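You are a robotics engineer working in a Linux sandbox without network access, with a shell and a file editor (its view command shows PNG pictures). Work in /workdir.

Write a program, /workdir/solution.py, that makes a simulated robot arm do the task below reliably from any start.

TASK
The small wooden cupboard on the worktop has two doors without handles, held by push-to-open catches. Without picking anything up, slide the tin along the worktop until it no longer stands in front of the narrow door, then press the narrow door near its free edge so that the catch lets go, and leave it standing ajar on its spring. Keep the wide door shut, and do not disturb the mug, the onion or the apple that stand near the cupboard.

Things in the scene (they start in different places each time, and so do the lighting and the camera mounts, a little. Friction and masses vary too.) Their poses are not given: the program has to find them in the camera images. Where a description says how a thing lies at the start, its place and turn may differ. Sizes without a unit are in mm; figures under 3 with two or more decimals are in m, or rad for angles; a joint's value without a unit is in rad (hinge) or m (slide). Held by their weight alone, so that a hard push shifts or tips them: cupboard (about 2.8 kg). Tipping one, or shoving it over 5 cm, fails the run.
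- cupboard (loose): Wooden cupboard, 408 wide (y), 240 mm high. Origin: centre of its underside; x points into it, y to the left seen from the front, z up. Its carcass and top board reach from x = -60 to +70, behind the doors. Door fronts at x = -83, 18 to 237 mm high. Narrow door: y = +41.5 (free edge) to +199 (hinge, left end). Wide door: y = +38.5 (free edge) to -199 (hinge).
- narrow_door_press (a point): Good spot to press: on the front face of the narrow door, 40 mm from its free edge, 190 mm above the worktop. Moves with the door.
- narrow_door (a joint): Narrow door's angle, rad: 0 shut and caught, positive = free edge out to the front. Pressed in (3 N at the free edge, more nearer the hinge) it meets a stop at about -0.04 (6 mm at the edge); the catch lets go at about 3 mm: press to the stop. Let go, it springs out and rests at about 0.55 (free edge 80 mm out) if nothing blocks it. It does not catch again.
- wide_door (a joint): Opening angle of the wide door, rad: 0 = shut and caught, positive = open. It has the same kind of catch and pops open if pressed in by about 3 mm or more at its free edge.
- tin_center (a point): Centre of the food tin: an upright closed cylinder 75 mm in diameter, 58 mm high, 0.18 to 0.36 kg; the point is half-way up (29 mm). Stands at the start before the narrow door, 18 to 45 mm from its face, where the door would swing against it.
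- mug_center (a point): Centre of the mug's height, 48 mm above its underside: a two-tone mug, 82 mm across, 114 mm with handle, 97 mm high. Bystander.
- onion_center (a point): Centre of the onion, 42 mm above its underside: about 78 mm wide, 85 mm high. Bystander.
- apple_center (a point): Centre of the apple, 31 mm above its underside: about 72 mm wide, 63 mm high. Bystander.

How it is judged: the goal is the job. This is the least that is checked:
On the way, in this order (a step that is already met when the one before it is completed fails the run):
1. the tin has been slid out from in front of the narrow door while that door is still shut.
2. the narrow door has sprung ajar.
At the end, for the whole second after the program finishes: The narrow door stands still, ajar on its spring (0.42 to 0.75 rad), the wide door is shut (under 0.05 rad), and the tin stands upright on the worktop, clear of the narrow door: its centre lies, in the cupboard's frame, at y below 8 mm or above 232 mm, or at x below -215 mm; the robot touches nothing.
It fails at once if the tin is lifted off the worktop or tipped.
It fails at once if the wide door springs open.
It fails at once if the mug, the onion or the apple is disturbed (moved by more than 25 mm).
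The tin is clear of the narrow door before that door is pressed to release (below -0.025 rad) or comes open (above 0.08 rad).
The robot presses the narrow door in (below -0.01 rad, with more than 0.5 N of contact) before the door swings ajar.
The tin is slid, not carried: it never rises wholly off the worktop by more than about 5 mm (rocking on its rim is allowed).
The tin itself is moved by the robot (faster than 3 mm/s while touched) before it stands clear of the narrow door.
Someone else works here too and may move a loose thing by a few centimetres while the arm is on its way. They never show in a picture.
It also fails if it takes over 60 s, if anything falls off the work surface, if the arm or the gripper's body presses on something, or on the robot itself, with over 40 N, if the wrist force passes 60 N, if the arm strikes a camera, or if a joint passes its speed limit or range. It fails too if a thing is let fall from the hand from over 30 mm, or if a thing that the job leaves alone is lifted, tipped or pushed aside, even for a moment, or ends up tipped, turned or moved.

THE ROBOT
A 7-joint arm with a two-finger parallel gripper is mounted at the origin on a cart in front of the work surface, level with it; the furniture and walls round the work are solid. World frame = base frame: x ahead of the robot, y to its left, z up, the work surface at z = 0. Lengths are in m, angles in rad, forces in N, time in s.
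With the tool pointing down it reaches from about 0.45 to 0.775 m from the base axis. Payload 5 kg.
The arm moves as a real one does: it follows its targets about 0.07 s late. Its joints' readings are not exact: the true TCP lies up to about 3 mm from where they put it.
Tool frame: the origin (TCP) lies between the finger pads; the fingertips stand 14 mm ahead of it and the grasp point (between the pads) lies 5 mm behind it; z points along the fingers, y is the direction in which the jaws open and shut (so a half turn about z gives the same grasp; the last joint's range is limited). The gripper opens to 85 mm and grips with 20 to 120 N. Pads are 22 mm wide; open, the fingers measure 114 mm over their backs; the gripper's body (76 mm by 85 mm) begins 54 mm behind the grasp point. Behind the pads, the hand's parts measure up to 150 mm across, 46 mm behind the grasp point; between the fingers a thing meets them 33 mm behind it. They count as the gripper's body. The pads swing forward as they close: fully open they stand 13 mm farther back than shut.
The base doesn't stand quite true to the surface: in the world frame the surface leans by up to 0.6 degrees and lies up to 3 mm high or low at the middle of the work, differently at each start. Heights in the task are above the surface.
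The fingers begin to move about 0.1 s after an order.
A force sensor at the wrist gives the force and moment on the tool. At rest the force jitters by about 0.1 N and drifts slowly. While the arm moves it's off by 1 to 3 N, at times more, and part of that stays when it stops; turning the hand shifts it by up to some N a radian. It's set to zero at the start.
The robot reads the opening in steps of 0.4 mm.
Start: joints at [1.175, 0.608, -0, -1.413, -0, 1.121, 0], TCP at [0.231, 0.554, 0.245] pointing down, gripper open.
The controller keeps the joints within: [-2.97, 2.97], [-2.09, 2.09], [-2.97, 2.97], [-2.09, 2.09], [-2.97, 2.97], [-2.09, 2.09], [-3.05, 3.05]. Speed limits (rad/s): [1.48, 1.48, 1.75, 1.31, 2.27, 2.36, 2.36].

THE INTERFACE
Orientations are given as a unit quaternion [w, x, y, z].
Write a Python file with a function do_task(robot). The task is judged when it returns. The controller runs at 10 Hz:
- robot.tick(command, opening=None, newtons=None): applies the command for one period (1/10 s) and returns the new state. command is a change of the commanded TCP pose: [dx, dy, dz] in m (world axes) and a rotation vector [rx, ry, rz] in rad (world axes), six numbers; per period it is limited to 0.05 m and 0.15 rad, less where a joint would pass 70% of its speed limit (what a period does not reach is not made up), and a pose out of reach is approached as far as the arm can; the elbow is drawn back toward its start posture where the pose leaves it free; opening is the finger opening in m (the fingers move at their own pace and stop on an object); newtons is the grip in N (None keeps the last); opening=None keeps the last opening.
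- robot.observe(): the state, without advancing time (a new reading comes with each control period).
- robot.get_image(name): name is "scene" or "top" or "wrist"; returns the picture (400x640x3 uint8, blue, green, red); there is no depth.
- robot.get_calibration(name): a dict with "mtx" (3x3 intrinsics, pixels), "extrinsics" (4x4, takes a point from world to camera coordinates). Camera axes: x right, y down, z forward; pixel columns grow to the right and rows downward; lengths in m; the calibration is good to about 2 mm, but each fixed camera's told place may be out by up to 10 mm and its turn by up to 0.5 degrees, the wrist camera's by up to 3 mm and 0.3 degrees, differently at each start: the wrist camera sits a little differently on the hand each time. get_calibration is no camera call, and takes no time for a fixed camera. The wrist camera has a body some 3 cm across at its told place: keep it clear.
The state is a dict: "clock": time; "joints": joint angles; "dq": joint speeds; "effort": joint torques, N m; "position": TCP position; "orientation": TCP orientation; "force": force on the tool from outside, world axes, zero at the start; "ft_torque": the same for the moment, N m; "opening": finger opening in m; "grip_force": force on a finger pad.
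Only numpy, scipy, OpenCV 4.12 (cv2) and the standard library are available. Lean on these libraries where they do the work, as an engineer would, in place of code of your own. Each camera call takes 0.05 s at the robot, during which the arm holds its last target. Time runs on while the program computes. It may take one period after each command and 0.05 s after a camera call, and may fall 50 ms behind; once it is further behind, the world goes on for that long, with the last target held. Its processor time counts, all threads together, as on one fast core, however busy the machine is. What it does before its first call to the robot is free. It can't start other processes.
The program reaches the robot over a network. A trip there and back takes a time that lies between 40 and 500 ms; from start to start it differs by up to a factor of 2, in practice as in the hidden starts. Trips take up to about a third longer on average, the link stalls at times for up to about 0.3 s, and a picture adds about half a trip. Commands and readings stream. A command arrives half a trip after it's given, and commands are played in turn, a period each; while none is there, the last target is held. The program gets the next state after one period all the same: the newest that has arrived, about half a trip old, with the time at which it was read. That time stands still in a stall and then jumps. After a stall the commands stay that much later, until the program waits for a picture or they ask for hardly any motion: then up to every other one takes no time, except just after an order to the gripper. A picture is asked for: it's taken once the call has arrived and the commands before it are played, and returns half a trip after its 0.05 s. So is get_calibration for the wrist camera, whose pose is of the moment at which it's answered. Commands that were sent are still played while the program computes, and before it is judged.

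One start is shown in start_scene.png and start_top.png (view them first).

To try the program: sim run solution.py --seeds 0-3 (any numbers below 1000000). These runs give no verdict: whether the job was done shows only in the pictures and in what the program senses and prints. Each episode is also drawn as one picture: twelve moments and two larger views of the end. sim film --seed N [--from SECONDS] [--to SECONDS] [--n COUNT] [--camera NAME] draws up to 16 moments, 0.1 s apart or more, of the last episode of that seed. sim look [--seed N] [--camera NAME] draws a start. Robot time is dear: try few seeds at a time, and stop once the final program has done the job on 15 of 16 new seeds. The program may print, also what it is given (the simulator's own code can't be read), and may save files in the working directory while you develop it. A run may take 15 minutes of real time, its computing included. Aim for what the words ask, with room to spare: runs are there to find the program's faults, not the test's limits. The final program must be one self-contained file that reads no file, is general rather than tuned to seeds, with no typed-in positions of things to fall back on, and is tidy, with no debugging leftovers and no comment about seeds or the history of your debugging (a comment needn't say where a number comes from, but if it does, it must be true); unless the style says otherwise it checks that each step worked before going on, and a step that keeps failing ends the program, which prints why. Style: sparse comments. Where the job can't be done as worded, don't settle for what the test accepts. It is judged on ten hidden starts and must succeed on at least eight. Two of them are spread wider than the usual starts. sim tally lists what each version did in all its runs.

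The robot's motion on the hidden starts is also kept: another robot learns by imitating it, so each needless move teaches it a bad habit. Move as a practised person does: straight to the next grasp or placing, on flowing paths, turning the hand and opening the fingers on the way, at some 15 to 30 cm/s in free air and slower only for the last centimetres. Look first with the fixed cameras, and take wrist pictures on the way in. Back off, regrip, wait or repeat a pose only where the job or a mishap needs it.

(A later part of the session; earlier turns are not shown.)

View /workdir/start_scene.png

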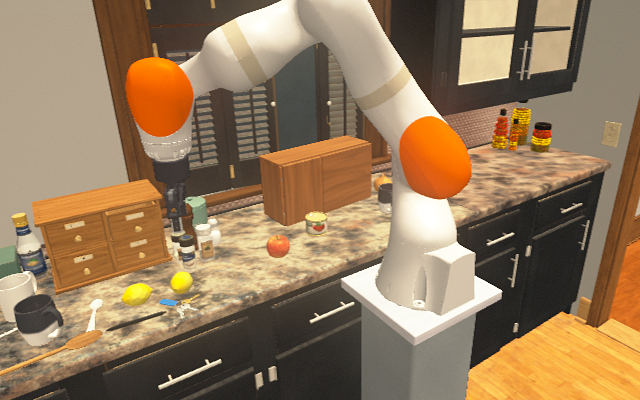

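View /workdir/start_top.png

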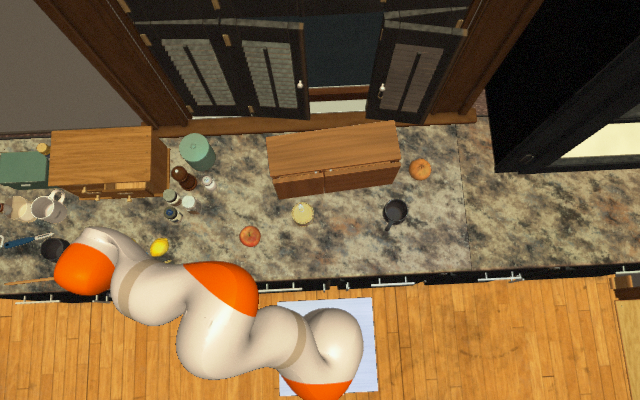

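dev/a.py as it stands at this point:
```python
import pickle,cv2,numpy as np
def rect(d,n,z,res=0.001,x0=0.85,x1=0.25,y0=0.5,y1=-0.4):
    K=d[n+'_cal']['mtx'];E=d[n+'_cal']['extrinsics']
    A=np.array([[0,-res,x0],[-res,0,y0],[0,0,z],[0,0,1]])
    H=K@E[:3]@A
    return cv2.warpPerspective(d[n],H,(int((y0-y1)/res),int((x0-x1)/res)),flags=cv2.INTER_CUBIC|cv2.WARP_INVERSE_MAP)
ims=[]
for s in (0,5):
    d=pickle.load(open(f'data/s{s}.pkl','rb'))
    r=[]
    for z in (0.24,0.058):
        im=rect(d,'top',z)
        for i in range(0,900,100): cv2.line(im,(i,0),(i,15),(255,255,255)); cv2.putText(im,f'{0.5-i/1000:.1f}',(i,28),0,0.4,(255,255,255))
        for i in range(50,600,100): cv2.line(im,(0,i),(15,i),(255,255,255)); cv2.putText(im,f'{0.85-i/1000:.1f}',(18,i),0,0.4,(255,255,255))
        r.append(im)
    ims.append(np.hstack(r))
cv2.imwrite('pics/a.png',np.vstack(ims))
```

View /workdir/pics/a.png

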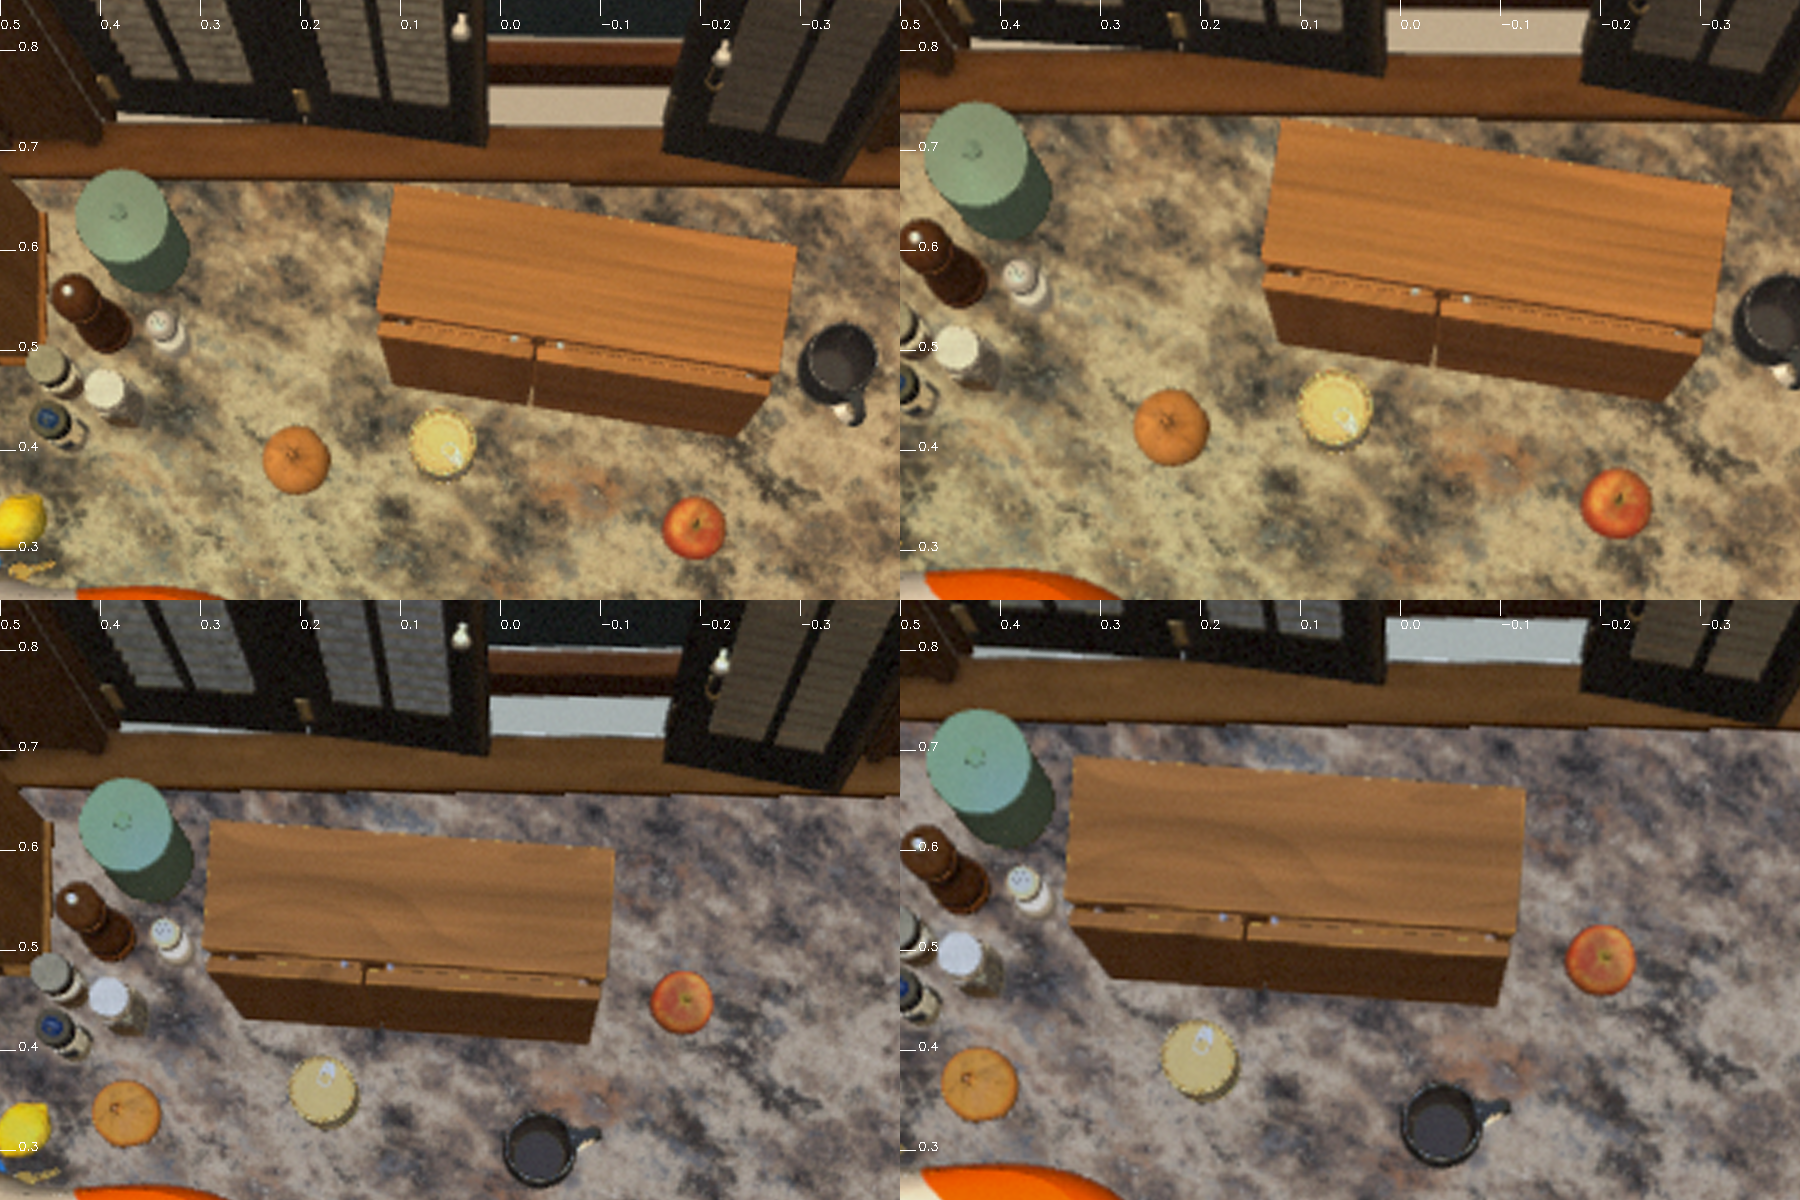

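```bash
cd /workdir; cat > dev/vis.py <<'E'
import cv2
import numpy as np
from scipy.ndimage import map_coordinates
from scipy.optimize import least_squares

FACE, BACK, BOARD_FRONT, HALF_WIDTH, HEIGHT = -0.083, 0.070, -0.060, 0.204, 0.240
DOOR_LOW, DOOR_TOP, HINGE, FREE_EDGE, SEAM = 0.018, 0.237, 0.199, 0.0415, 0.040
TIN_R, TIN_H = 0.0375, 0.058

def yaw_matrix(a):
    c, s = np.cos(a), np.sin(a)
    return np.array([[c, -s, 0], [s, c, 0], [0, 0, 1.0]])

class Frame:
    def __init__(self, x=0.0, y=0.0, yaw=0.0):
        self.pose = np.array([x, y, yaw])
        self.origin, self.R = np.array([x, y, 0.0]), yaw_matrix(yaw)
    def world(self, p): return np.asarray(p) @ self.R.T + self.origin
    def local(self, p): return (np.asarray(p) - self.origin) @ self.R

class View:
    def __init__(self, image, mtx, extrinsics):
        self.image = image.astype(np.float32)
        self.P = np.asarray(mtx) @ np.asarray(extrinsics)[:3]
        self.eye = np.linalg.inv(extrinsics)[:3, 3]
    def project(self, p):
        h = p @ self.P[:, :3].T + self.P[:, 3]
        return h[..., :2] / np.maximum(h[..., 2:], 1e-6)
    def plan(self, frame, xs, ys, z, step):
        o = frame.world([xs[0], ys[0], z])
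        A = np.vstack([np.column_stack([frame.R[:, 1]*step, frame.R[:, 0]*step, o]), [0, 0, 1]])
        size = (round((ys[1]-ys[0])/step), round((xs[1]-xs[0])/step))
        return cv2.warpPerspective(self.image, self.P @ A, size, flags=cv2.INTER_LINEAR | cv2.WARP_INVERSE_MAP)

def best_match(feature, template):
    _, score, _, (c, r) = cv2.minMaxLoc(cv2.matchTemplate(feature, template.astype(np.float32), cv2.TM_CCORR))
    return score, np.array([r, c]) + (np.array(template.shape)-1)/2

def contrast_template(inside, around):
    return inside/inside.sum() - around/around.sum()

def spot_cupboard(view):
    step=0.005
    x,y=np.meshgrid(np.arange(-17,18)*step,np.arange(-45,46)*step,indexing='ij')
    inside=(abs(x)<0.066)&(abs(y)<HALF_WIDTH)
    T=contrast_template(inside,~inside)
    found=[]
    for yaw in np.radians(np.arange(-30,31,3)):
        f=Frame(0.6,0,yaw)
        b,g,r=cv2.split(view.plan(f,(-.3,.3),(-.5,.5),HEIGHT,step))
        wood=np.minimum(r-b,2.5*(g-b))
        s,at=best_match(wood,T)
        c=f.world([-.3+at[0]*step, -.5+at[1]*step,0])
        found.append((s,c[0],c[1],yaw))
    s,*p=max(found)
    return s,Frame(*p)

def spot_disc(view,frame,xs,ys,z,radius,feat,step=0.003):
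    n=round((radius+0.012)/step)
    d=np.hypot(*np.mgrid[-n:n+1,-n:n+1])*step
    T=contrast_template(d<radius-0.002,(d>radius+0.002)&(d<=n*step))
    s,at=best_match(feat(*cv2.split(view.plan(frame,xs,ys,z,step))),T)
    return s,frame.world([xs[0]+at[0]*step,ys[0]+at[1]*step,z])

def edge_points(view, pts, tangents, reach):
    uv=view.project(pts); t=view.project(pts+1e-3*tangents)-uv
    n=t[:,::-1]*[1,-1]/np.linalg.norm(t,axis=1)[:,None]
    s=np.arange(-reach-1,reach+1.01,0.5)
    g=(uv[:,None]+s[None,:,None]*n[:,None]).astype(np.float32)
    prof=cv2.remap(view.image,g[...,0],g[...,1],cv2.INTER_LINEAR)
    grad=np.linalg.norm(prof[:,4:]-prof[:,:-4],axis=2)
    k=grad.argmax(1)
    return uv+s[2:-2][k][:,None]*n,n,grad.max(1)>15

def fit_top(view,f):
    L=[((BACK,-.2,HEIGHT),(BACK,.2,HEIGHT)),((-.055,.204,HEIGHT),(.065,.204,HEIGHT)),((-.055,-.204,HEIGHT),(.065,-.204,HEIGHT)),
       ((FACE,-.195,DOOR_LOW),(FACE,.195,DOOR_LOW)),((FACE,-.195,DOOR_TOP),(FACE,.195,DOOR_TOP))]
    P=[];T=[]
    for a,b in L:
        a,b=np.array(a),np.array(b);n=int(np.linalg.norm(b-a)/.008)
        P.append(np.linspace(a,b,n));T.append(np.tile((b-a)/np.linalg.norm(b-a),(n,1)))
    P=np.vstack(P);T=np.vstack(T)
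    for reach in (5,3,2):
        uv,n,ok=edge_points(view,f.world(P),T@f.R.T,reach)
        r=least_squares(lambda p:((view.project(Frame(*p).world(P))-uv)*n).sum(1)[ok],f.pose,loss='soft_l1',f_scale=.5)
        f=Frame(*r.x)
    return f,np.mean(abs(r.fun)<1)
E
cat > dev/b.py <<'E'
import sys,pickle,time;sys.path.insert(0,'dev')
from vis import *
np.set_printoptions(precision=3,suppress=True)
for s in range(12):
    d=pickle.load(open(f'data/s{s}.pkl','rb'))
    v=View(d['top'],d['top_cal']['mtx'],d['top_cal']['extrinsics'])
    t=time.time()
    sc,f0=spot_cupboard(v); f,q=fit_top(v,f0)
    st,tin=spot_disc(v,f,(-.28,-.07),(-.05,.3),TIN_H,TIN_R,lambda b,g,r:g-b-abs(r-g))
    A=(-.36,.12),(-.45,.47)
    sa,ap=spot_disc(v,f,*A,.035,.036,lambda b,g,r:(r-g)-(g-b))
    so,on=spot_disc(v,f,*A,.04,.039,lambda b,g,r:np.minimum(r-g,g-b))
    sm,mu=spot_disc(v,f,*A,.08,.041,lambda b,g,r:-r)
    print(s,round(sc),f.pose,round(q,2),'tin',round(st),tin[:2],f.local(tin)[:2],*[f'{n} {x:.0f} {f.local(p)[:2]}' for n,x,p in (('A',sa,ap),('O',so,on),('M',sm,mu))],round(time.time()-t,2))
E
python3 dev/b.py
```

```text
0 50 [ 0.567 -0.086 -0.156] 0.96 tin 39 [0.444 0.065] [-0.145  0.13 ] A 51 [-0.195 -0.165] O 44 [-0.189  0.291] M 69 [ 0.003 -0.291] 0.05
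1 41 [0.577 0.076 0.13 ] 0.9 tin 35 [0.408 0.154] [-0.157  0.1  ] A 45 [-0.207  0.315] O 46 [-0.045 -0.3  ] M 75 [-0.207 -0.195] 0.03
2 41 [ 0.597 -0.028 -0.126] 0.94 tin 35 [0.465 0.111] [-0.148  0.121] A 46 [-0.201 -0.171] O 48 [-0.003 -0.294] M 76 [-0.204  0.321] 0.06
3 40 [ 0.581 -0.028  0.027] 0.75 tin 34 [0.418 0.068] [-0.16  0.1 ] A 51 [-0.204  0.306] O 40 [-0.039 -0.297] M 75 [-0.204 -0.192] 0.06
4 42 [ 0.609 -0.041 -0.134] 0.93 tin 32 [0.472 0.075] [-0.151  0.097] A 24 [-0.006 -0.291] O 45 [-0.186 -0.177] M 73 [-0.219  0.303] 0.06
5 46 [ 0.547  0.092 -0.074] 0.99 tin 27 [0.392 0.201] [-0.163  0.097] A 26 [-0.303  0.33 ] O 43 [-0.204  0.321] M 60 [-0.216 -0.15 ] 0.05
6 31 [ 0.604 -0.009 -0.031] 0.98 tin 27 [0.466 0.111] [-0.142  0.115] A 22 [-0.192 -0.186] O 40 [-0.048 -0.306] M 58 [-0.21   0.309] 0.05
7 40 [ 0.575  0.037 -0.081] 0.9 tin 29 [0.428 0.176] [-0.157  0.127] A 23 [-0.21   0.303] O 45 [-0.    -0.294] M 72 [-0.198 -0.165] 0.05
8 43 [ 0.572 -0.004  0.087] 0.92 tin 31 [0.422 0.083] [-0.142  0.1  ] A 27 [-0.216  0.297] O 45 [-0.039 -0.3  ] M 73 [-0.219 -0.162] 0.06
9 37 [ 0.648 -0.003  0.072] 0.74 tin 28 [0.464 0.111] [-0.175  0.127] A 21 [-0.237 -0.183] O 43 [-0.249  0.312] M 50 [-0.06  -0.279] 0.05
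10 52 [ 0.566 -0.06  -0.115] 0.93 tin 34 [0.426 0.042] [-0.151  0.085] A 51 [-0.201  0.312] O 50 [-0.045 -0.291] M 63 [-0.213 -0.156] 0.05
11 46 [ 0.539 -0.023 -0.139] 0.91 tin 37 [0.399 0.128] [-0.16  0.13] A 46 [-0.183 -0.174] O 40 [-0.192  0.297] M 70 [-0.033 -0.306] 0.05
```

```bash
cd /workdir; cat > dev/exp1.py <<'E'
import sys,pickle
import numpy as np
from scipy.spatial.transform import Rotation as Rot
E
sed -n '1,$p' dev/vis.py >> dev/exp1.py; cat >> dev/exp1.py <<'E'
def ori(f,lean,tilt,turn):
    base=np.array([[1,0,0],[0,-1,0],[0,0,-1.]])
    return Rot.from_matrix(f.R)*Rot.from_euler('x',-lean)*Rot.from_euler('y',-tilt)*Rot.from_euler('z',turn)*Rot.from_matrix(base)
def do_task(robot):
    np.set_printoptions(precision=3,suppress=True,linewidth=200)
    log=[];pics=[]
    c=robot.get_calibration('top'); v=View(robot.get_image('top'),c['mtx'],c['extrinsics'])
    pics.append(('top',v.image.astype(np.uint8),c,None))
    f,_=fit_top(v,spot_cupboard(v)[1])
    _,tin=spot_disc(v,f,(-.28,-.07),(-.05,.3),TIN_H,TIN_R,lambda b,g,r:g-b-abs(r-g))
    t=f.local(tin); print(f.pose,t)
    s=robot.observe(); cur=[s['position'].copy(),Rot.from_quat(s['orientation'],scalar_first=True)]
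    def go(p,R,n,op=None):
        p0,R0=cur; rv=(R*R0.inv()).as_rotvec()
        for i in range(1,n+1):
            u=(1-np.cos(np.pi*i/n))/2
            pp=p0+u*(p-p0);RR=Rot.from_rotvec(u*rv)*R0
            s=robot.tick(np.r_[pp-cur[0],(RR*cur[1].inv()).as_rotvec()],op);cur[:]=pp,RR
            log.append((pp,RR.as_quat(),s))
    def pic():
        a=robot.observe()
        im=robot.get_image('wrist'); b=robot.observe(); c=robot.get_calibration('wrist'); s=robot.observe()
        print('t',a['clock'],b['clock'],s['clock'],'err',b['position']-cur[0],s['position']-cur[0],(Rot.from_quat(s['orientation'],scalar_first=True)*cur[1].inv()).as_rotvec(),'q',s['joints'],'F',s['force'])
        pics.append(('wrist',im,c,s,b))
    go(f.world([-.185,t[1]+.09,.16]),ori(f,.25,0,-np.pi/2),30,.05);pic()
    go(f.world([-.185,t[1]+.07,.12]),ori(f,.25,0,-np.pi/2),8);pic()
    go(f.world([-.21,.02,.12]),ori(f,.8,0,-np.pi/2),18);pic()
    go(f.world([-.18,.08,.21]),ori(f,.2,-.05,-.7),14,0)
    go(f.world([-.135,.08,.22]),ori(f,0,.1,0),12,0);pic()
    c=robot.get_calibration('top');pics.append(('top',robot.get_image('top'),c,None))
    pics.append(('scene',robot.get_image('scene'),robot.get_calibration('scene'),None))
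    k=int(abs(c['extrinsics'][0,3])*1e7)%100000
    pickle.dump((log,pics),open(f'/workdir/data/e{k}.pkl','wb'));print('saved',k)
E
sim run dev/exp1.py --seeds 4-5
```

```text
seed 4: ran (10.57 s)
  peaks (forces smoothed over 0.04 s; joint_speed as a share of its limit): {'wrist_N': 0.94, 'joint_speed': 0.63}
  printed:
    [ 0.609 -0.041 -0.134] [-0.151  0.097  0.058]
    t 3.0917 3.2083 3.25 err [-0.  0.  0.] [ 0. -0.  0.] [-0.     0.     0.001] q [ 0.881  0.639 -0.542 -1.758  0.122  0.954  2.036] F [ 0.979  0.987 -0.093]
    t 3.9667 4.275 4.3167 err [-0. -0. -0.] [-0. -0. -0.] [0.    0.    0.001] q [ 0.771  0.669 -0.428 -1.807  0.063  0.844  2.069] F [ 0.959  0.665 -0.04 ]
    t 6.1167 6.2333 6.275 err [0. 0. 0.] [-0. -0. -0.] [0.    0.001 0.001] q [ 0.855  0.821 -0.516 -1.891 -0.36   0.981  2.378] F [ 1.048  0.842 -0.266]
    t 8.875 8.9917 9.0333 err [-0. -0. -0.] [-0. -0. -0.] [-0.     0.     0.001] q [ 0.094  0.361  0.043 -1.883 -0.058  0.803  0.305] F [0.319 0.627 0.007]
    saved 50051
seed 5: ran (10.46 s)
  peaks (forces smoothed over 0.04 s; joint_speed as a share of its limit): {'wrist_N': 0.93, 'joint_speed': 0.58}
  printed:
    [ 0.547  0.092 -0.074] [-0.163  0.097  0.058]
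    t 3.0917 3.2083 3.2417 err [-0.  0.  0.] [ 0. -0.  0.] [-0.  0.  0.] q [ 1.127  0.644 -0.499 -1.731  0.132  1.009  2.254] F [ 0.516 -0.702  0.156]
    t 4.0417 4.175 4.2083 err [-0. -0.  0.] [-0. -0.  0.] [-0.  0. -0.] q [ 1.027  0.67  -0.389 -1.791  0.076  0.897  2.287] F [ 0.674 -0.822  0.001]
    t 6.0083 6.125 6.1667 err [ 0.  0. -0.] [-0.  0. -0.] [0. 0. 0.] q [ 1.078  0.802 -0.419 -1.871 -0.279  1.12   2.532] F [ 0.739 -0.031 -0.063]
    t 8.7667 8.8833 8.925 err [-0. -0. -0.] [-0. -0.  0.] [-0.     0.    -0.001] q [ 0.411  0.302  0.034 -1.967 -0.084  0.788  0.574] F [ 0.343 -0.491  0.069]
    saved 22675
seed 4 drawn, picture: /workdir/pics/film_14_4.png
seed 5 drawn, picture: /workdir/pics/film_14_5.png
2 run
```

```bash
cd /workdir; python3 - <<'E'
import pickle,cv2,numpy as np
rows=[]
for k in (50051,22675):
    log,pics=pickle.load(open(f'data/e{k}.pkl','rb'))
    rows+= [np.hstack([p[1] for p in pics[1:4]]),np.hstack([p[1] for p in pics[4:7]])]
cv2.imwrite('pics/a.png',np.vstack(rows))
np.set_printoptions(precision=3,suppress=True,linewidth=200)
for p,q,s in log[::2]: print(round(s['clock'],3),p,s['position'],s['joints'],s['force'])
E
```

View /workdir/pics/a.png

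View /workdir/pics/film_14_5.png

```text
0.192 [0.232 0.553 0.245] [0.231 0.554 0.245] [ 1.175  0.608 -0.    -1.413  0.     1.12   0.001] [0.131 0.18  0.279]
0.392 [0.235 0.547 0.243] [0.233 0.551 0.244] [ 1.178  0.604 -0.009 -1.422  0.001  1.115  0.027] [-0.243  0.504  0.543]
0.592 [0.241 0.536 0.24 ] [0.238 0.542 0.242] [ 1.188  0.594 -0.033 -1.447  0.004  1.099  0.103] [-0.424  0.33  -0.173]
0.792 [0.25  0.52  0.234] [0.245 0.529 0.237] [ 1.203  0.58  -0.072 -1.484  0.007  1.077  0.229] [ 0.138  0.548 -0.099]
0.992 [0.261 0.5   0.228] [0.255 0.511 0.231] [ 1.223  0.566 -0.123 -1.528  0.009  1.052  0.398] [-0.984  1.101  1.194]
1.192 [0.274 0.476 0.22 ] [0.267 0.489 0.224] [ 1.245  0.555 -0.184 -1.574  0.012  1.029  0.601] [-0.856  0.742  0.715]
1.392 [0.289 0.45  0.212] [0.281 0.464 0.216] [ 1.267  0.551 -0.249 -1.617  0.017  1.011  0.829] [ 0.549 -1.092  0.234]
1.592 [0.304 0.423 0.203] [0.296 0.437 0.207] [ 1.282  0.555 -0.316 -1.652  0.027  1.001  1.066] [0.52  0.681 0.16 ]
1.792 [0.319 0.396 0.194] [0.311 0.41  0.198] [ 1.288  0.566 -0.378 -1.68   0.043  0.997  1.301] [-0.394 -1.699 -0.045]
1.992 [0.333 0.37  0.185] [0.326 0.383 0.19 ] [ 1.282  0.583 -0.432 -1.7    0.065  0.998  1.521] [ 0.811 -0.336  0.878]
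2.192 [0.347 0.346 0.178] [0.34  0.358 0.182] [ 1.265  0.602 -0.476 -1.714  0.091  1.002  1.72 ] [ 0.612 -0.263 -0.025]
2.392 [0.358 0.326 0.171] [0.352 0.336 0.174] [ 1.239  0.62  -0.507 -1.722  0.116  1.006  1.892] [-0.142 -1.297  0.146]
2.592 [0.367 0.31  0.166] [0.362 0.318 0.168] [ 1.209  0.635 -0.525 -1.727  0.136  1.009  2.033] [ 0.857 -0.728  0.587]
2.792 [0.373 0.298 0.162] [0.37  0.304 0.164] [ 1.178  0.644 -0.53  -1.729  0.147  1.011  2.142] [ 1.091 -0.805  0.337]
2.992 [0.376 0.293 0.16 ] [0.375 0.295 0.161] [ 1.15   0.647 -0.521 -1.731  0.146  1.01   2.216] [ 0.97  -1.314  0.403]
3.342 [0.376 0.291 0.158] [0.376 0.292 0.16 ] [ 1.125  0.644 -0.497 -1.731  0.131  1.009  2.255] [ 0.263 -0.485  0.403]
3.542 [0.376 0.286 0.148] [0.376 0.289 0.154] [ 1.104  0.644 -0.47  -1.74   0.115  0.992  2.266] [ 0.746 -0.388  0.612]
3.683 [0.375 0.278 0.132] [0.376 0.284 0.145] [ 1.084  0.651 -0.449 -1.755  0.106  0.966  2.27 ] [ 0.777 -0.147  0.271]
3.942 [0.375 0.273 0.122] [0.375 0.276 0.127] [ 1.05   0.665 -0.415 -1.781  0.091  0.917  2.276] [ 0.242 -0.886 -0.23 ]
4.308 [0.375 0.271 0.12 ] [0.375 0.272 0.12 ] [ 1.026  0.67  -0.388 -1.791  0.074  0.897  2.288] [ 0.314 -0.492  0.234]
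4.508 [0.373 0.262 0.12 ] [0.374 0.268 0.12 ] [ 1.019  0.669 -0.377 -1.792  0.051  0.905  2.306] [0.349 0.101 0.27 ]
4.708 [0.369 0.246 0.12 ] [0.371 0.255 0.12 ] [ 1.022  0.675 -0.375 -1.797  0.01   0.928  2.335] [0.602 0.136 0.156]
4.908 [0.363 0.224 0.12 ] [0.366 0.236 0.12 ] [ 1.033  0.686 -0.383 -1.805 -0.042  0.962  2.371] [ 0.35   0.516 -0.633]
5.108 [0.357 0.2   0.12 ] [0.36  0.213 0.12 ] [ 1.048  0.705 -0.395 -1.816 -0.097  1.002  2.408] [0.987 0.686 0.156]
5.308 [0.351 0.175 0.12 ] [0.354 0.188 0.12 ] [ 1.064  0.729 -0.409 -1.83  -0.152  1.041  2.443] [ 1.3   -0.597 -0.383]
5.508 [0.346 0.153 0.12 ] [0.348 0.164 0.12 ] [ 1.075  0.756 -0.419 -1.845 -0.2    1.074  2.475] [ 0.265 -0.337  0.164]
5.708 [0.342 0.137 0.12 ] [0.344 0.145 0.12 ] [ 1.08   0.78  -0.423 -1.858 -0.239  1.098  2.503] [ 0.711 -0.498  0.442]
5.908 [0.339 0.128 0.12 ] [0.34  0.132 0.12 ] [ 1.082  0.797 -0.424 -1.867 -0.266  1.114  2.522] [ 0.228 -0.248  0.159]
6.267 [0.34  0.128 0.121] [0.339 0.127 0.12 ] [ 1.078  0.801 -0.418 -1.871 -0.28   1.12   2.531] [ 0.664  0.234 -0.917]
6.467 [0.343 0.134 0.13 ] [0.341 0.13  0.124] [ 1.063  0.771 -0.4   -1.883 -0.294  1.107  2.496] [ 0.713 -0.46  -1.584]
6.667 [0.349 0.144 0.145] [0.345 0.138 0.137] [ 1.025  0.69  -0.362 -1.91  -0.315  1.073  2.379] [ 1.326  0.366 -0.201]
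6.867 [0.356 0.156 0.165] [0.352 0.15  0.154] [ 0.953  0.583 -0.302 -1.936 -0.32   1.032  2.184] [ 0.296  0.767 -1.092]
7.067 [0.364 0.169 0.185] [0.36  0.162 0.174] [ 0.852  0.485 -0.231 -1.944 -0.283  1.003  1.925] [ 0.148 -0.701  0.398]
7.267 [0.37  0.179 0.2  ] [0.367 0.174 0.192] [ 0.744  0.42  -0.164 -1.931 -0.21   0.999  1.659] [ 1.339 -1.298  0.881]
7.467 [0.373 0.184 0.209] [0.372 0.182 0.205] [ 0.664  0.39  -0.117 -1.91  -0.143  1.012  1.462] [ 1.512 -0.904  0.688]
7.667 [0.374 0.185 0.21 ] [0.374 0.185 0.21 ] [ 0.633  0.383 -0.1   -1.899 -0.116  1.02   1.385] [ 0.586 -0.325 -0.039]
7.867 [0.38  0.184 0.211] [0.377 0.185 0.211] [ 0.621  0.376 -0.09  -1.905 -0.121  1.005  1.337] [ 0.517 -0.455 -0.446]
8.067 [0.39  0.184 0.214] [0.385 0.184 0.212] [ 0.591  0.357 -0.068 -1.92  -0.133  0.961  1.212] [ 0.953 -0.171  0.049]
8.267 [0.402 0.183 0.216] [0.396 0.183 0.215] [ 0.542  0.334 -0.037 -1.94  -0.135  0.901  1.023] [ 0.668  0.292 -0.402]
8.467 [0.412 0.182 0.219] [0.407 0.183 0.217] [ 0.484  0.315 -0.004 -1.956 -0.121  0.842  0.814] [ 1.036 -0.15   0.184]
8.667 [0.418 0.182 0.22 ] [0.415 0.182 0.219] [ 0.434  0.305  0.022 -1.965 -0.097  0.802  0.645] [ 1.283 -0.391  0.015]
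```

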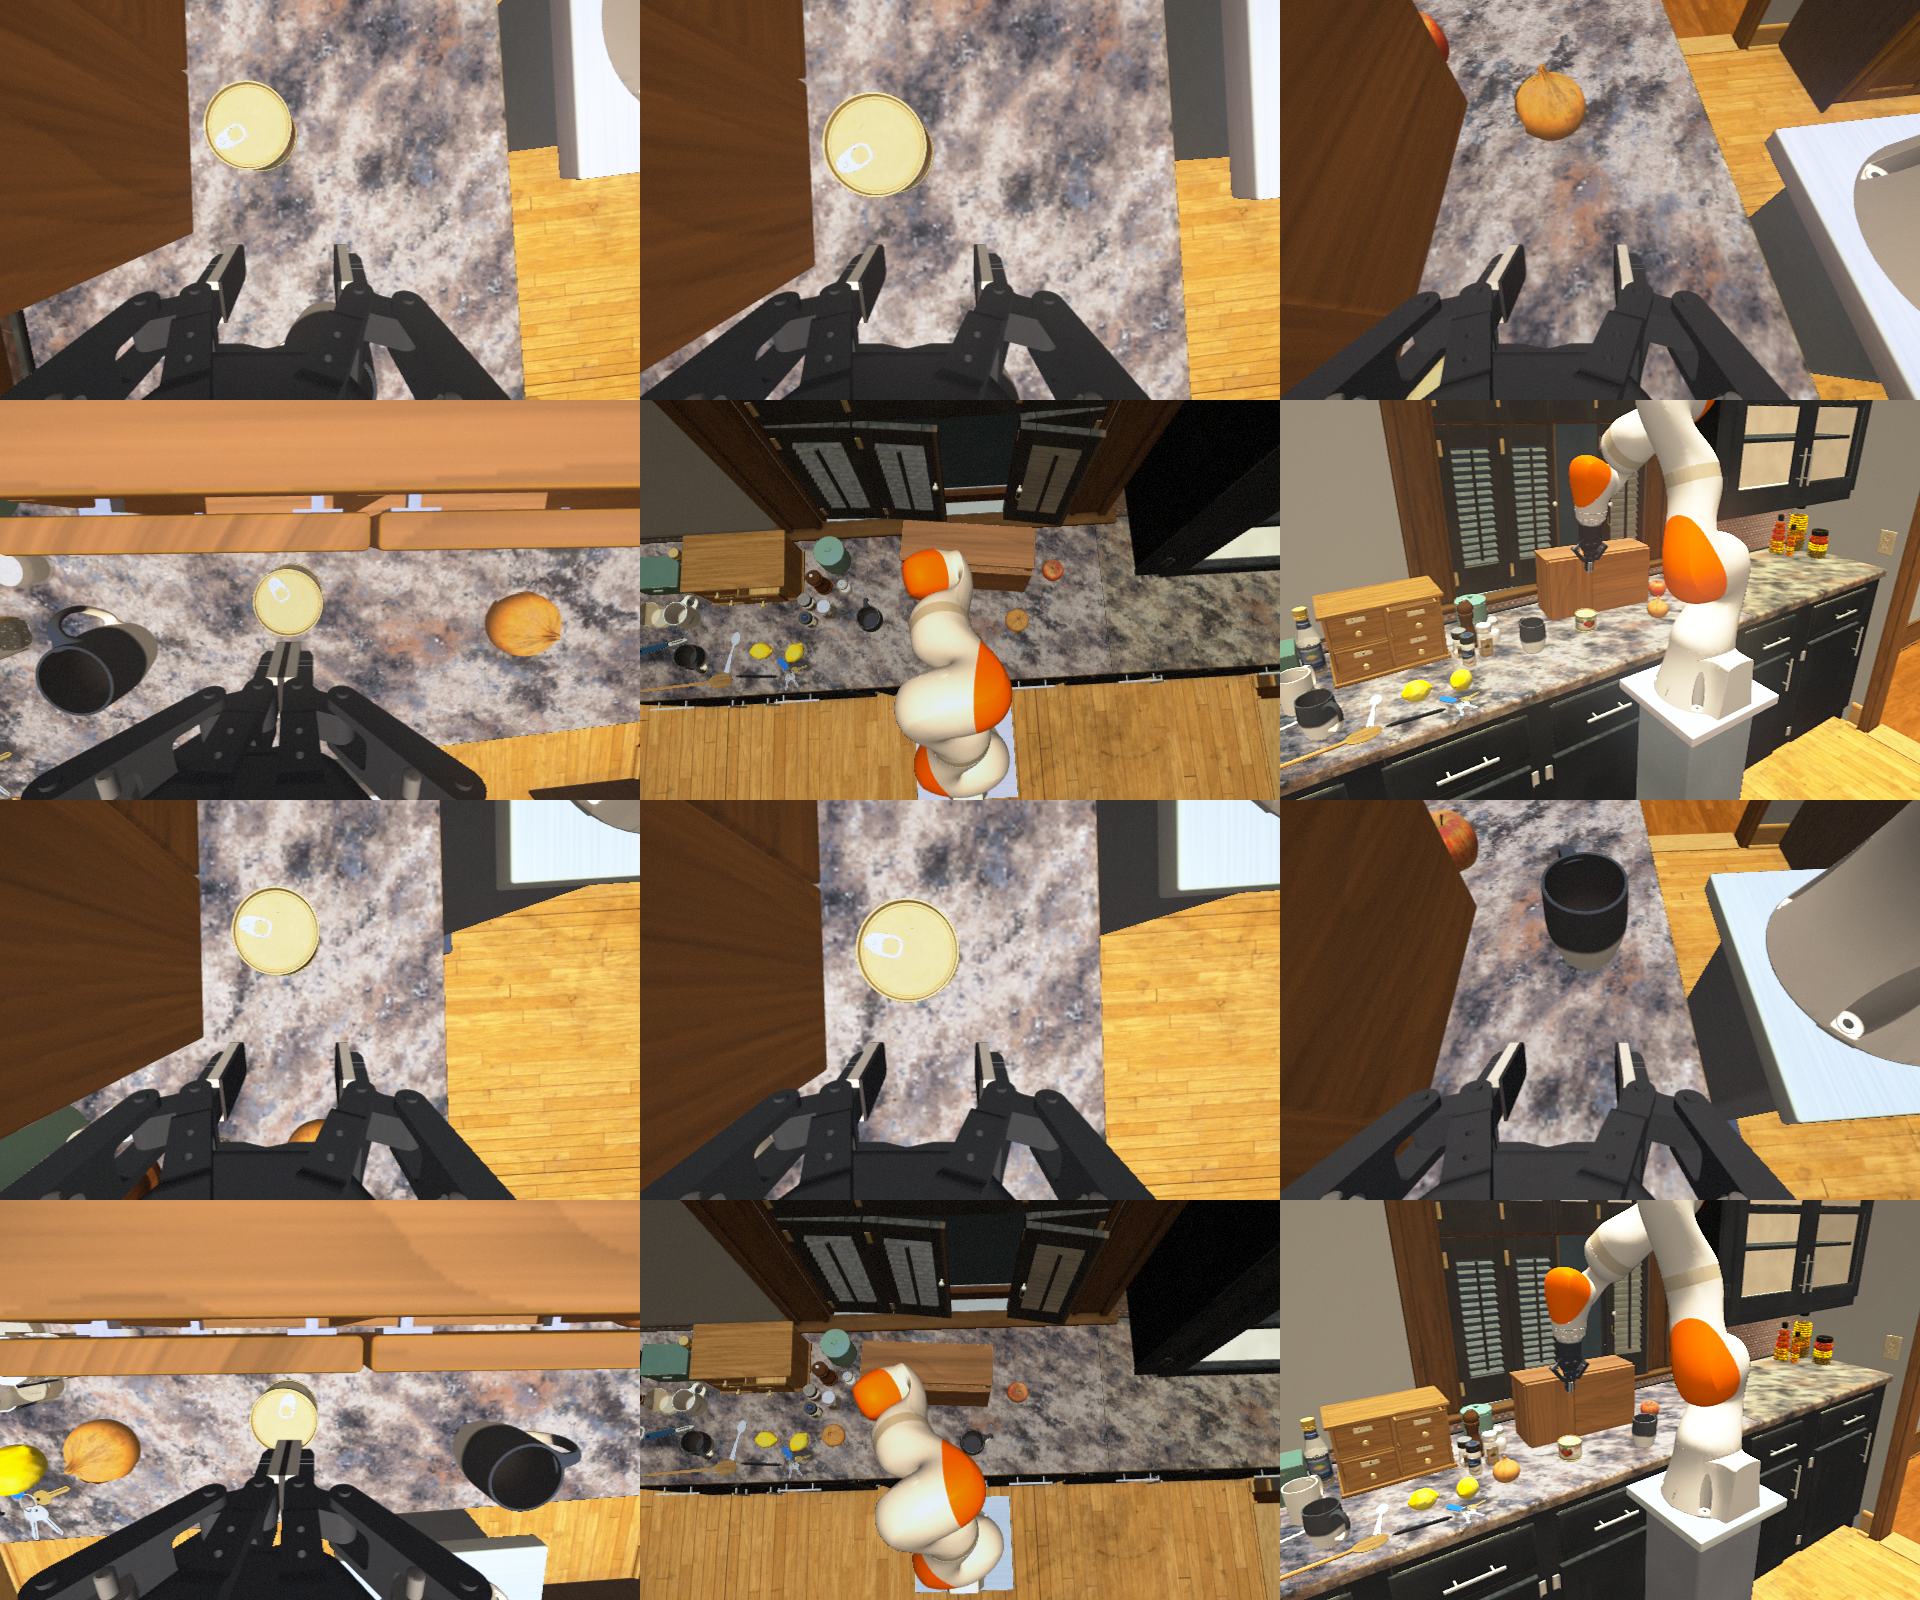

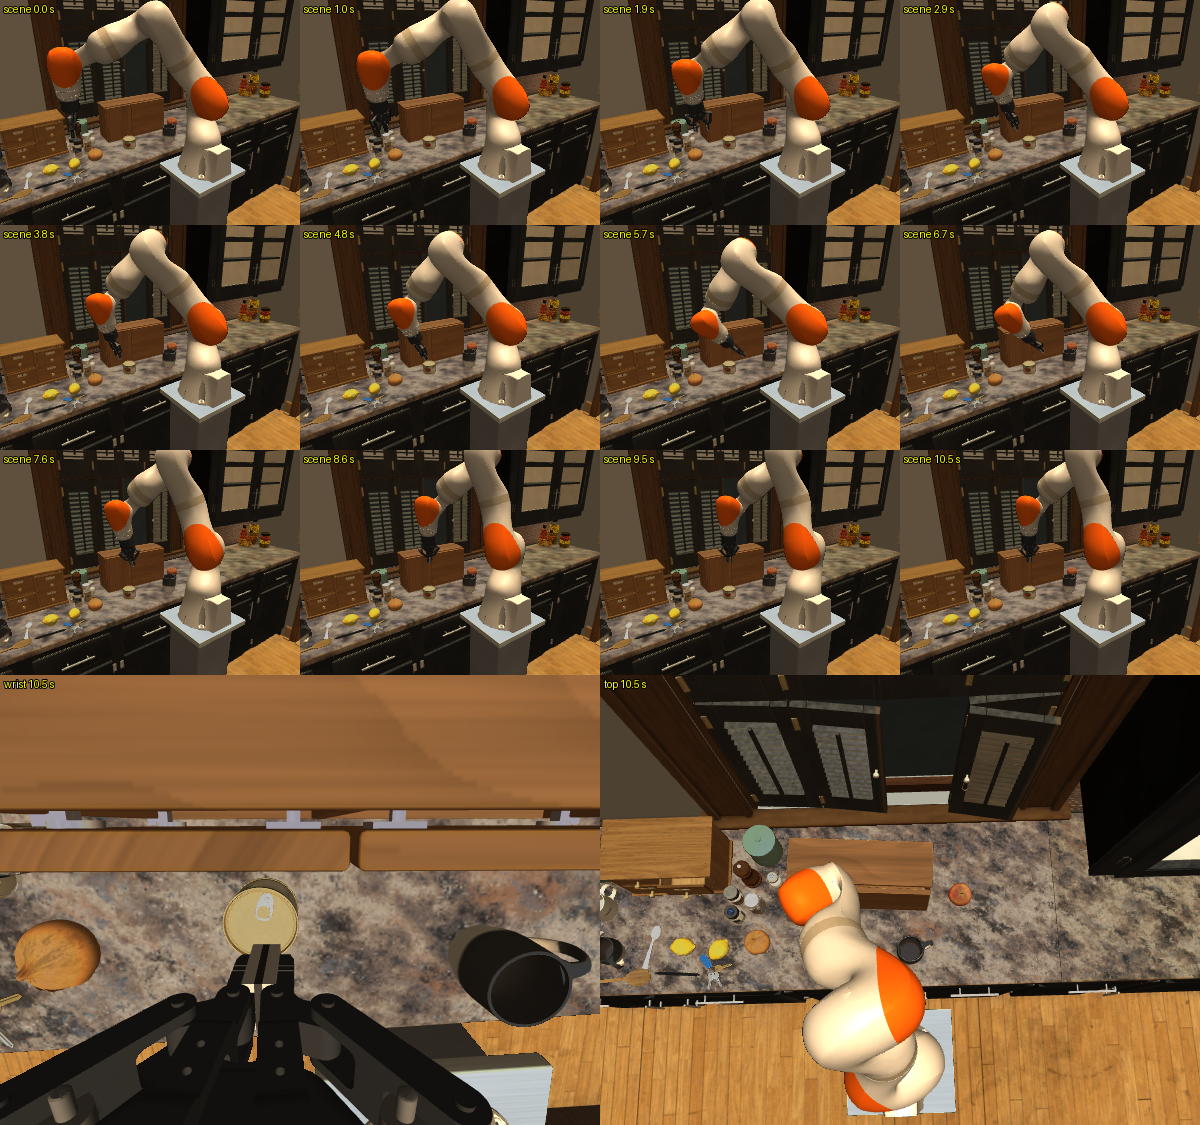

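```bash
cd /workdir; cat > dev/kin.py <<'E'
import numpy as np,pickle
from scipy.spatial.transform import Rotation as Rot
AX=[(2,1),(1,1),(2,1),(1,-1),(2,1),(1,1),(2,1)]; LEN=[.36,0,.42,0,.4,0,0]
def fk(q):
    R=np.eye(3);p=np.zeros(3);P=[];A=[]
    for i,(a,s) in enumerate(AX):
        p=p+R[:,2]*LEN[i]; ax=np.eye(3)[a]*s
        P.append(p);A.append(R@ax);R=R@Rot.from_rotvec(ax*q[i]).as_matrix()
    t=p+R[:,2]*.2854
    J=np.vstack([np.cross(A,t-np.array(P)).T,np.array(A).T])
    return t,R@np.diag([-1,-1,1]),np.array(P),np.array(A),J
Q0=np.array([1.175,.608,0,-1.413,0,1.121,0])
def step(q,p,R,k):
    for it in range(3):
        t,Rt,_,_,J=fk(q);e=np.r_[p-t,Rot.from_matrix(R@Rt.T).as_rotvec()];Ji=np.linalg.pinv(J)
        q=q+Ji@e+(k*(np.eye(7)-Ji@J)@(Q0-q) if it==0 else 0)
    return q
def swivel(q):
    _,_,P,A,_=fk(q);u=P[5]-P[0];u/=np.linalg.norm(u);e=P[3]-P[0];l=np.cross([0,0,1],u);l/=np.linalg.norm(l)
    return np.arctan2(e@l,e@np.cross(u,l))
if __name__=='__main__':
    np.set_printoptions(precision=3,suppress=True,linewidth=200)
    log,_=pickle.load(open('data/e50051.pkl','rb'))
    s=log[40][2];t,R,*_=fk(s['joints']);print(t,s['position'],R,Rot.from_quat(s['orientation'],scalar_first=True).as_matrix())
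    print([round(swivel(l[2]['joints']),2) for l in log[::4]])
    for k in (0.02,.05,.1,.2):
        q=Q0.copy();o=[]
        for p,qq,s in log:
            q=step(q,p,Rot.from_quat(qq).as_matrix(),k);o.append(round(swivel(q),2))
        print(k,np.array(o[::4]))
E
python3 dev/kin.py
```

```text
[0.446 0.144 0.12 ] [0.446 0.144 0.12 ] [[-0.127 -0.991 -0.035]
 [-0.956  0.132 -0.261]
 [ 0.264  0.    -0.965]] [[-0.127 -0.991 -0.035]
 [-0.956  0.132 -0.261]
 [ 0.264  0.    -0.965]]
[np.float64(0.0), np.float64(0.02), np.float64(0.07), np.float64(0.13), np.float64(0.2), np.float64(0.27), np.float64(0.32), np.float64(0.33), np.float64(0.3), np.float64(0.27), np.float64(0.25), np.float64(0.27), np.float64(0.32), np.float64(0.36), np.float64(0.37), np.float64(0.29), np.float64(0.14), np.float64(0.07), np.float64(0.05), np.float64(0.02), np.float64(-0.01)]
0.02 [0.   0.03 0.09 0.17 0.26 0.37 0.46 0.5  0.51 0.52 0.54 0.62 0.72 0.81 0.84 0.69 0.46 0.35 0.32 0.25 0.2 ]
0.05 [0.   0.03 0.09 0.17 0.26 0.37 0.47 0.52 0.54 0.55 0.58 0.66 0.77 0.87 0.9  0.76 0.52 0.39 0.36 0.27 0.21]
0.1 [0.   0.03 0.09 0.17 0.27 0.38 0.49 0.55 0.56 0.58 0.61 0.69 0.81 0.91 0.95 0.81 0.55 0.41 0.36 0.26 0.21]
0.2 [0.   0.03 0.09 0.17 0.27 0.4  0.51 0.57 0.58 0.6  0.63 0.71 0.83 0.94 0.98 0.83 0.56 0.39 0.33 0.25 0.19]
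```

```bash
cd /workdir; cat > dev/c.py <<'E'
import sys;sys.path.insert(0,'dev')
from vis import *;from kin import *
log,pics=pickle.load(open('data/e50051.pkl','rb'))
q=pics[4][3]['joints'];t,R,P,A,_=fk(q);w=P[5];z6=A[5];f=(P[5]-P[3])/.4
out=[]
for i in (5,6):
    v=View(pics[i][1],pics[i][2]['mtx'],pics[i][2]['extrinsics']);c=v.project(w).astype(int)
    im=cv2.resize(pics[i][1][c[1]-60:c[1]+90,c[0]-70:c[0]+70],None,fx=6,fy=6,interpolation=cv2.INTER_CUBIC)
    for p,r in [(w,.08),(w-.059*z6,.055),(w+.081*R[:,2],.06),(w-.066*f-.076*z6,.04),(t,.005)]:
        u=(v.project(p)-c+[70,60]+.5)*6;rr=r*pics[i][2]['mtx'][0,0]/np.linalg.norm(p-v.eye)*6
        cv2.circle(im,tuple(u.astype(int)),int(rr),(0,255,0),1)
    out.append(im)
cv2.imwrite('pics/a.png',np.hstack(out))
E
python3 dev/c.py
```

View /workdir/pics/a.png

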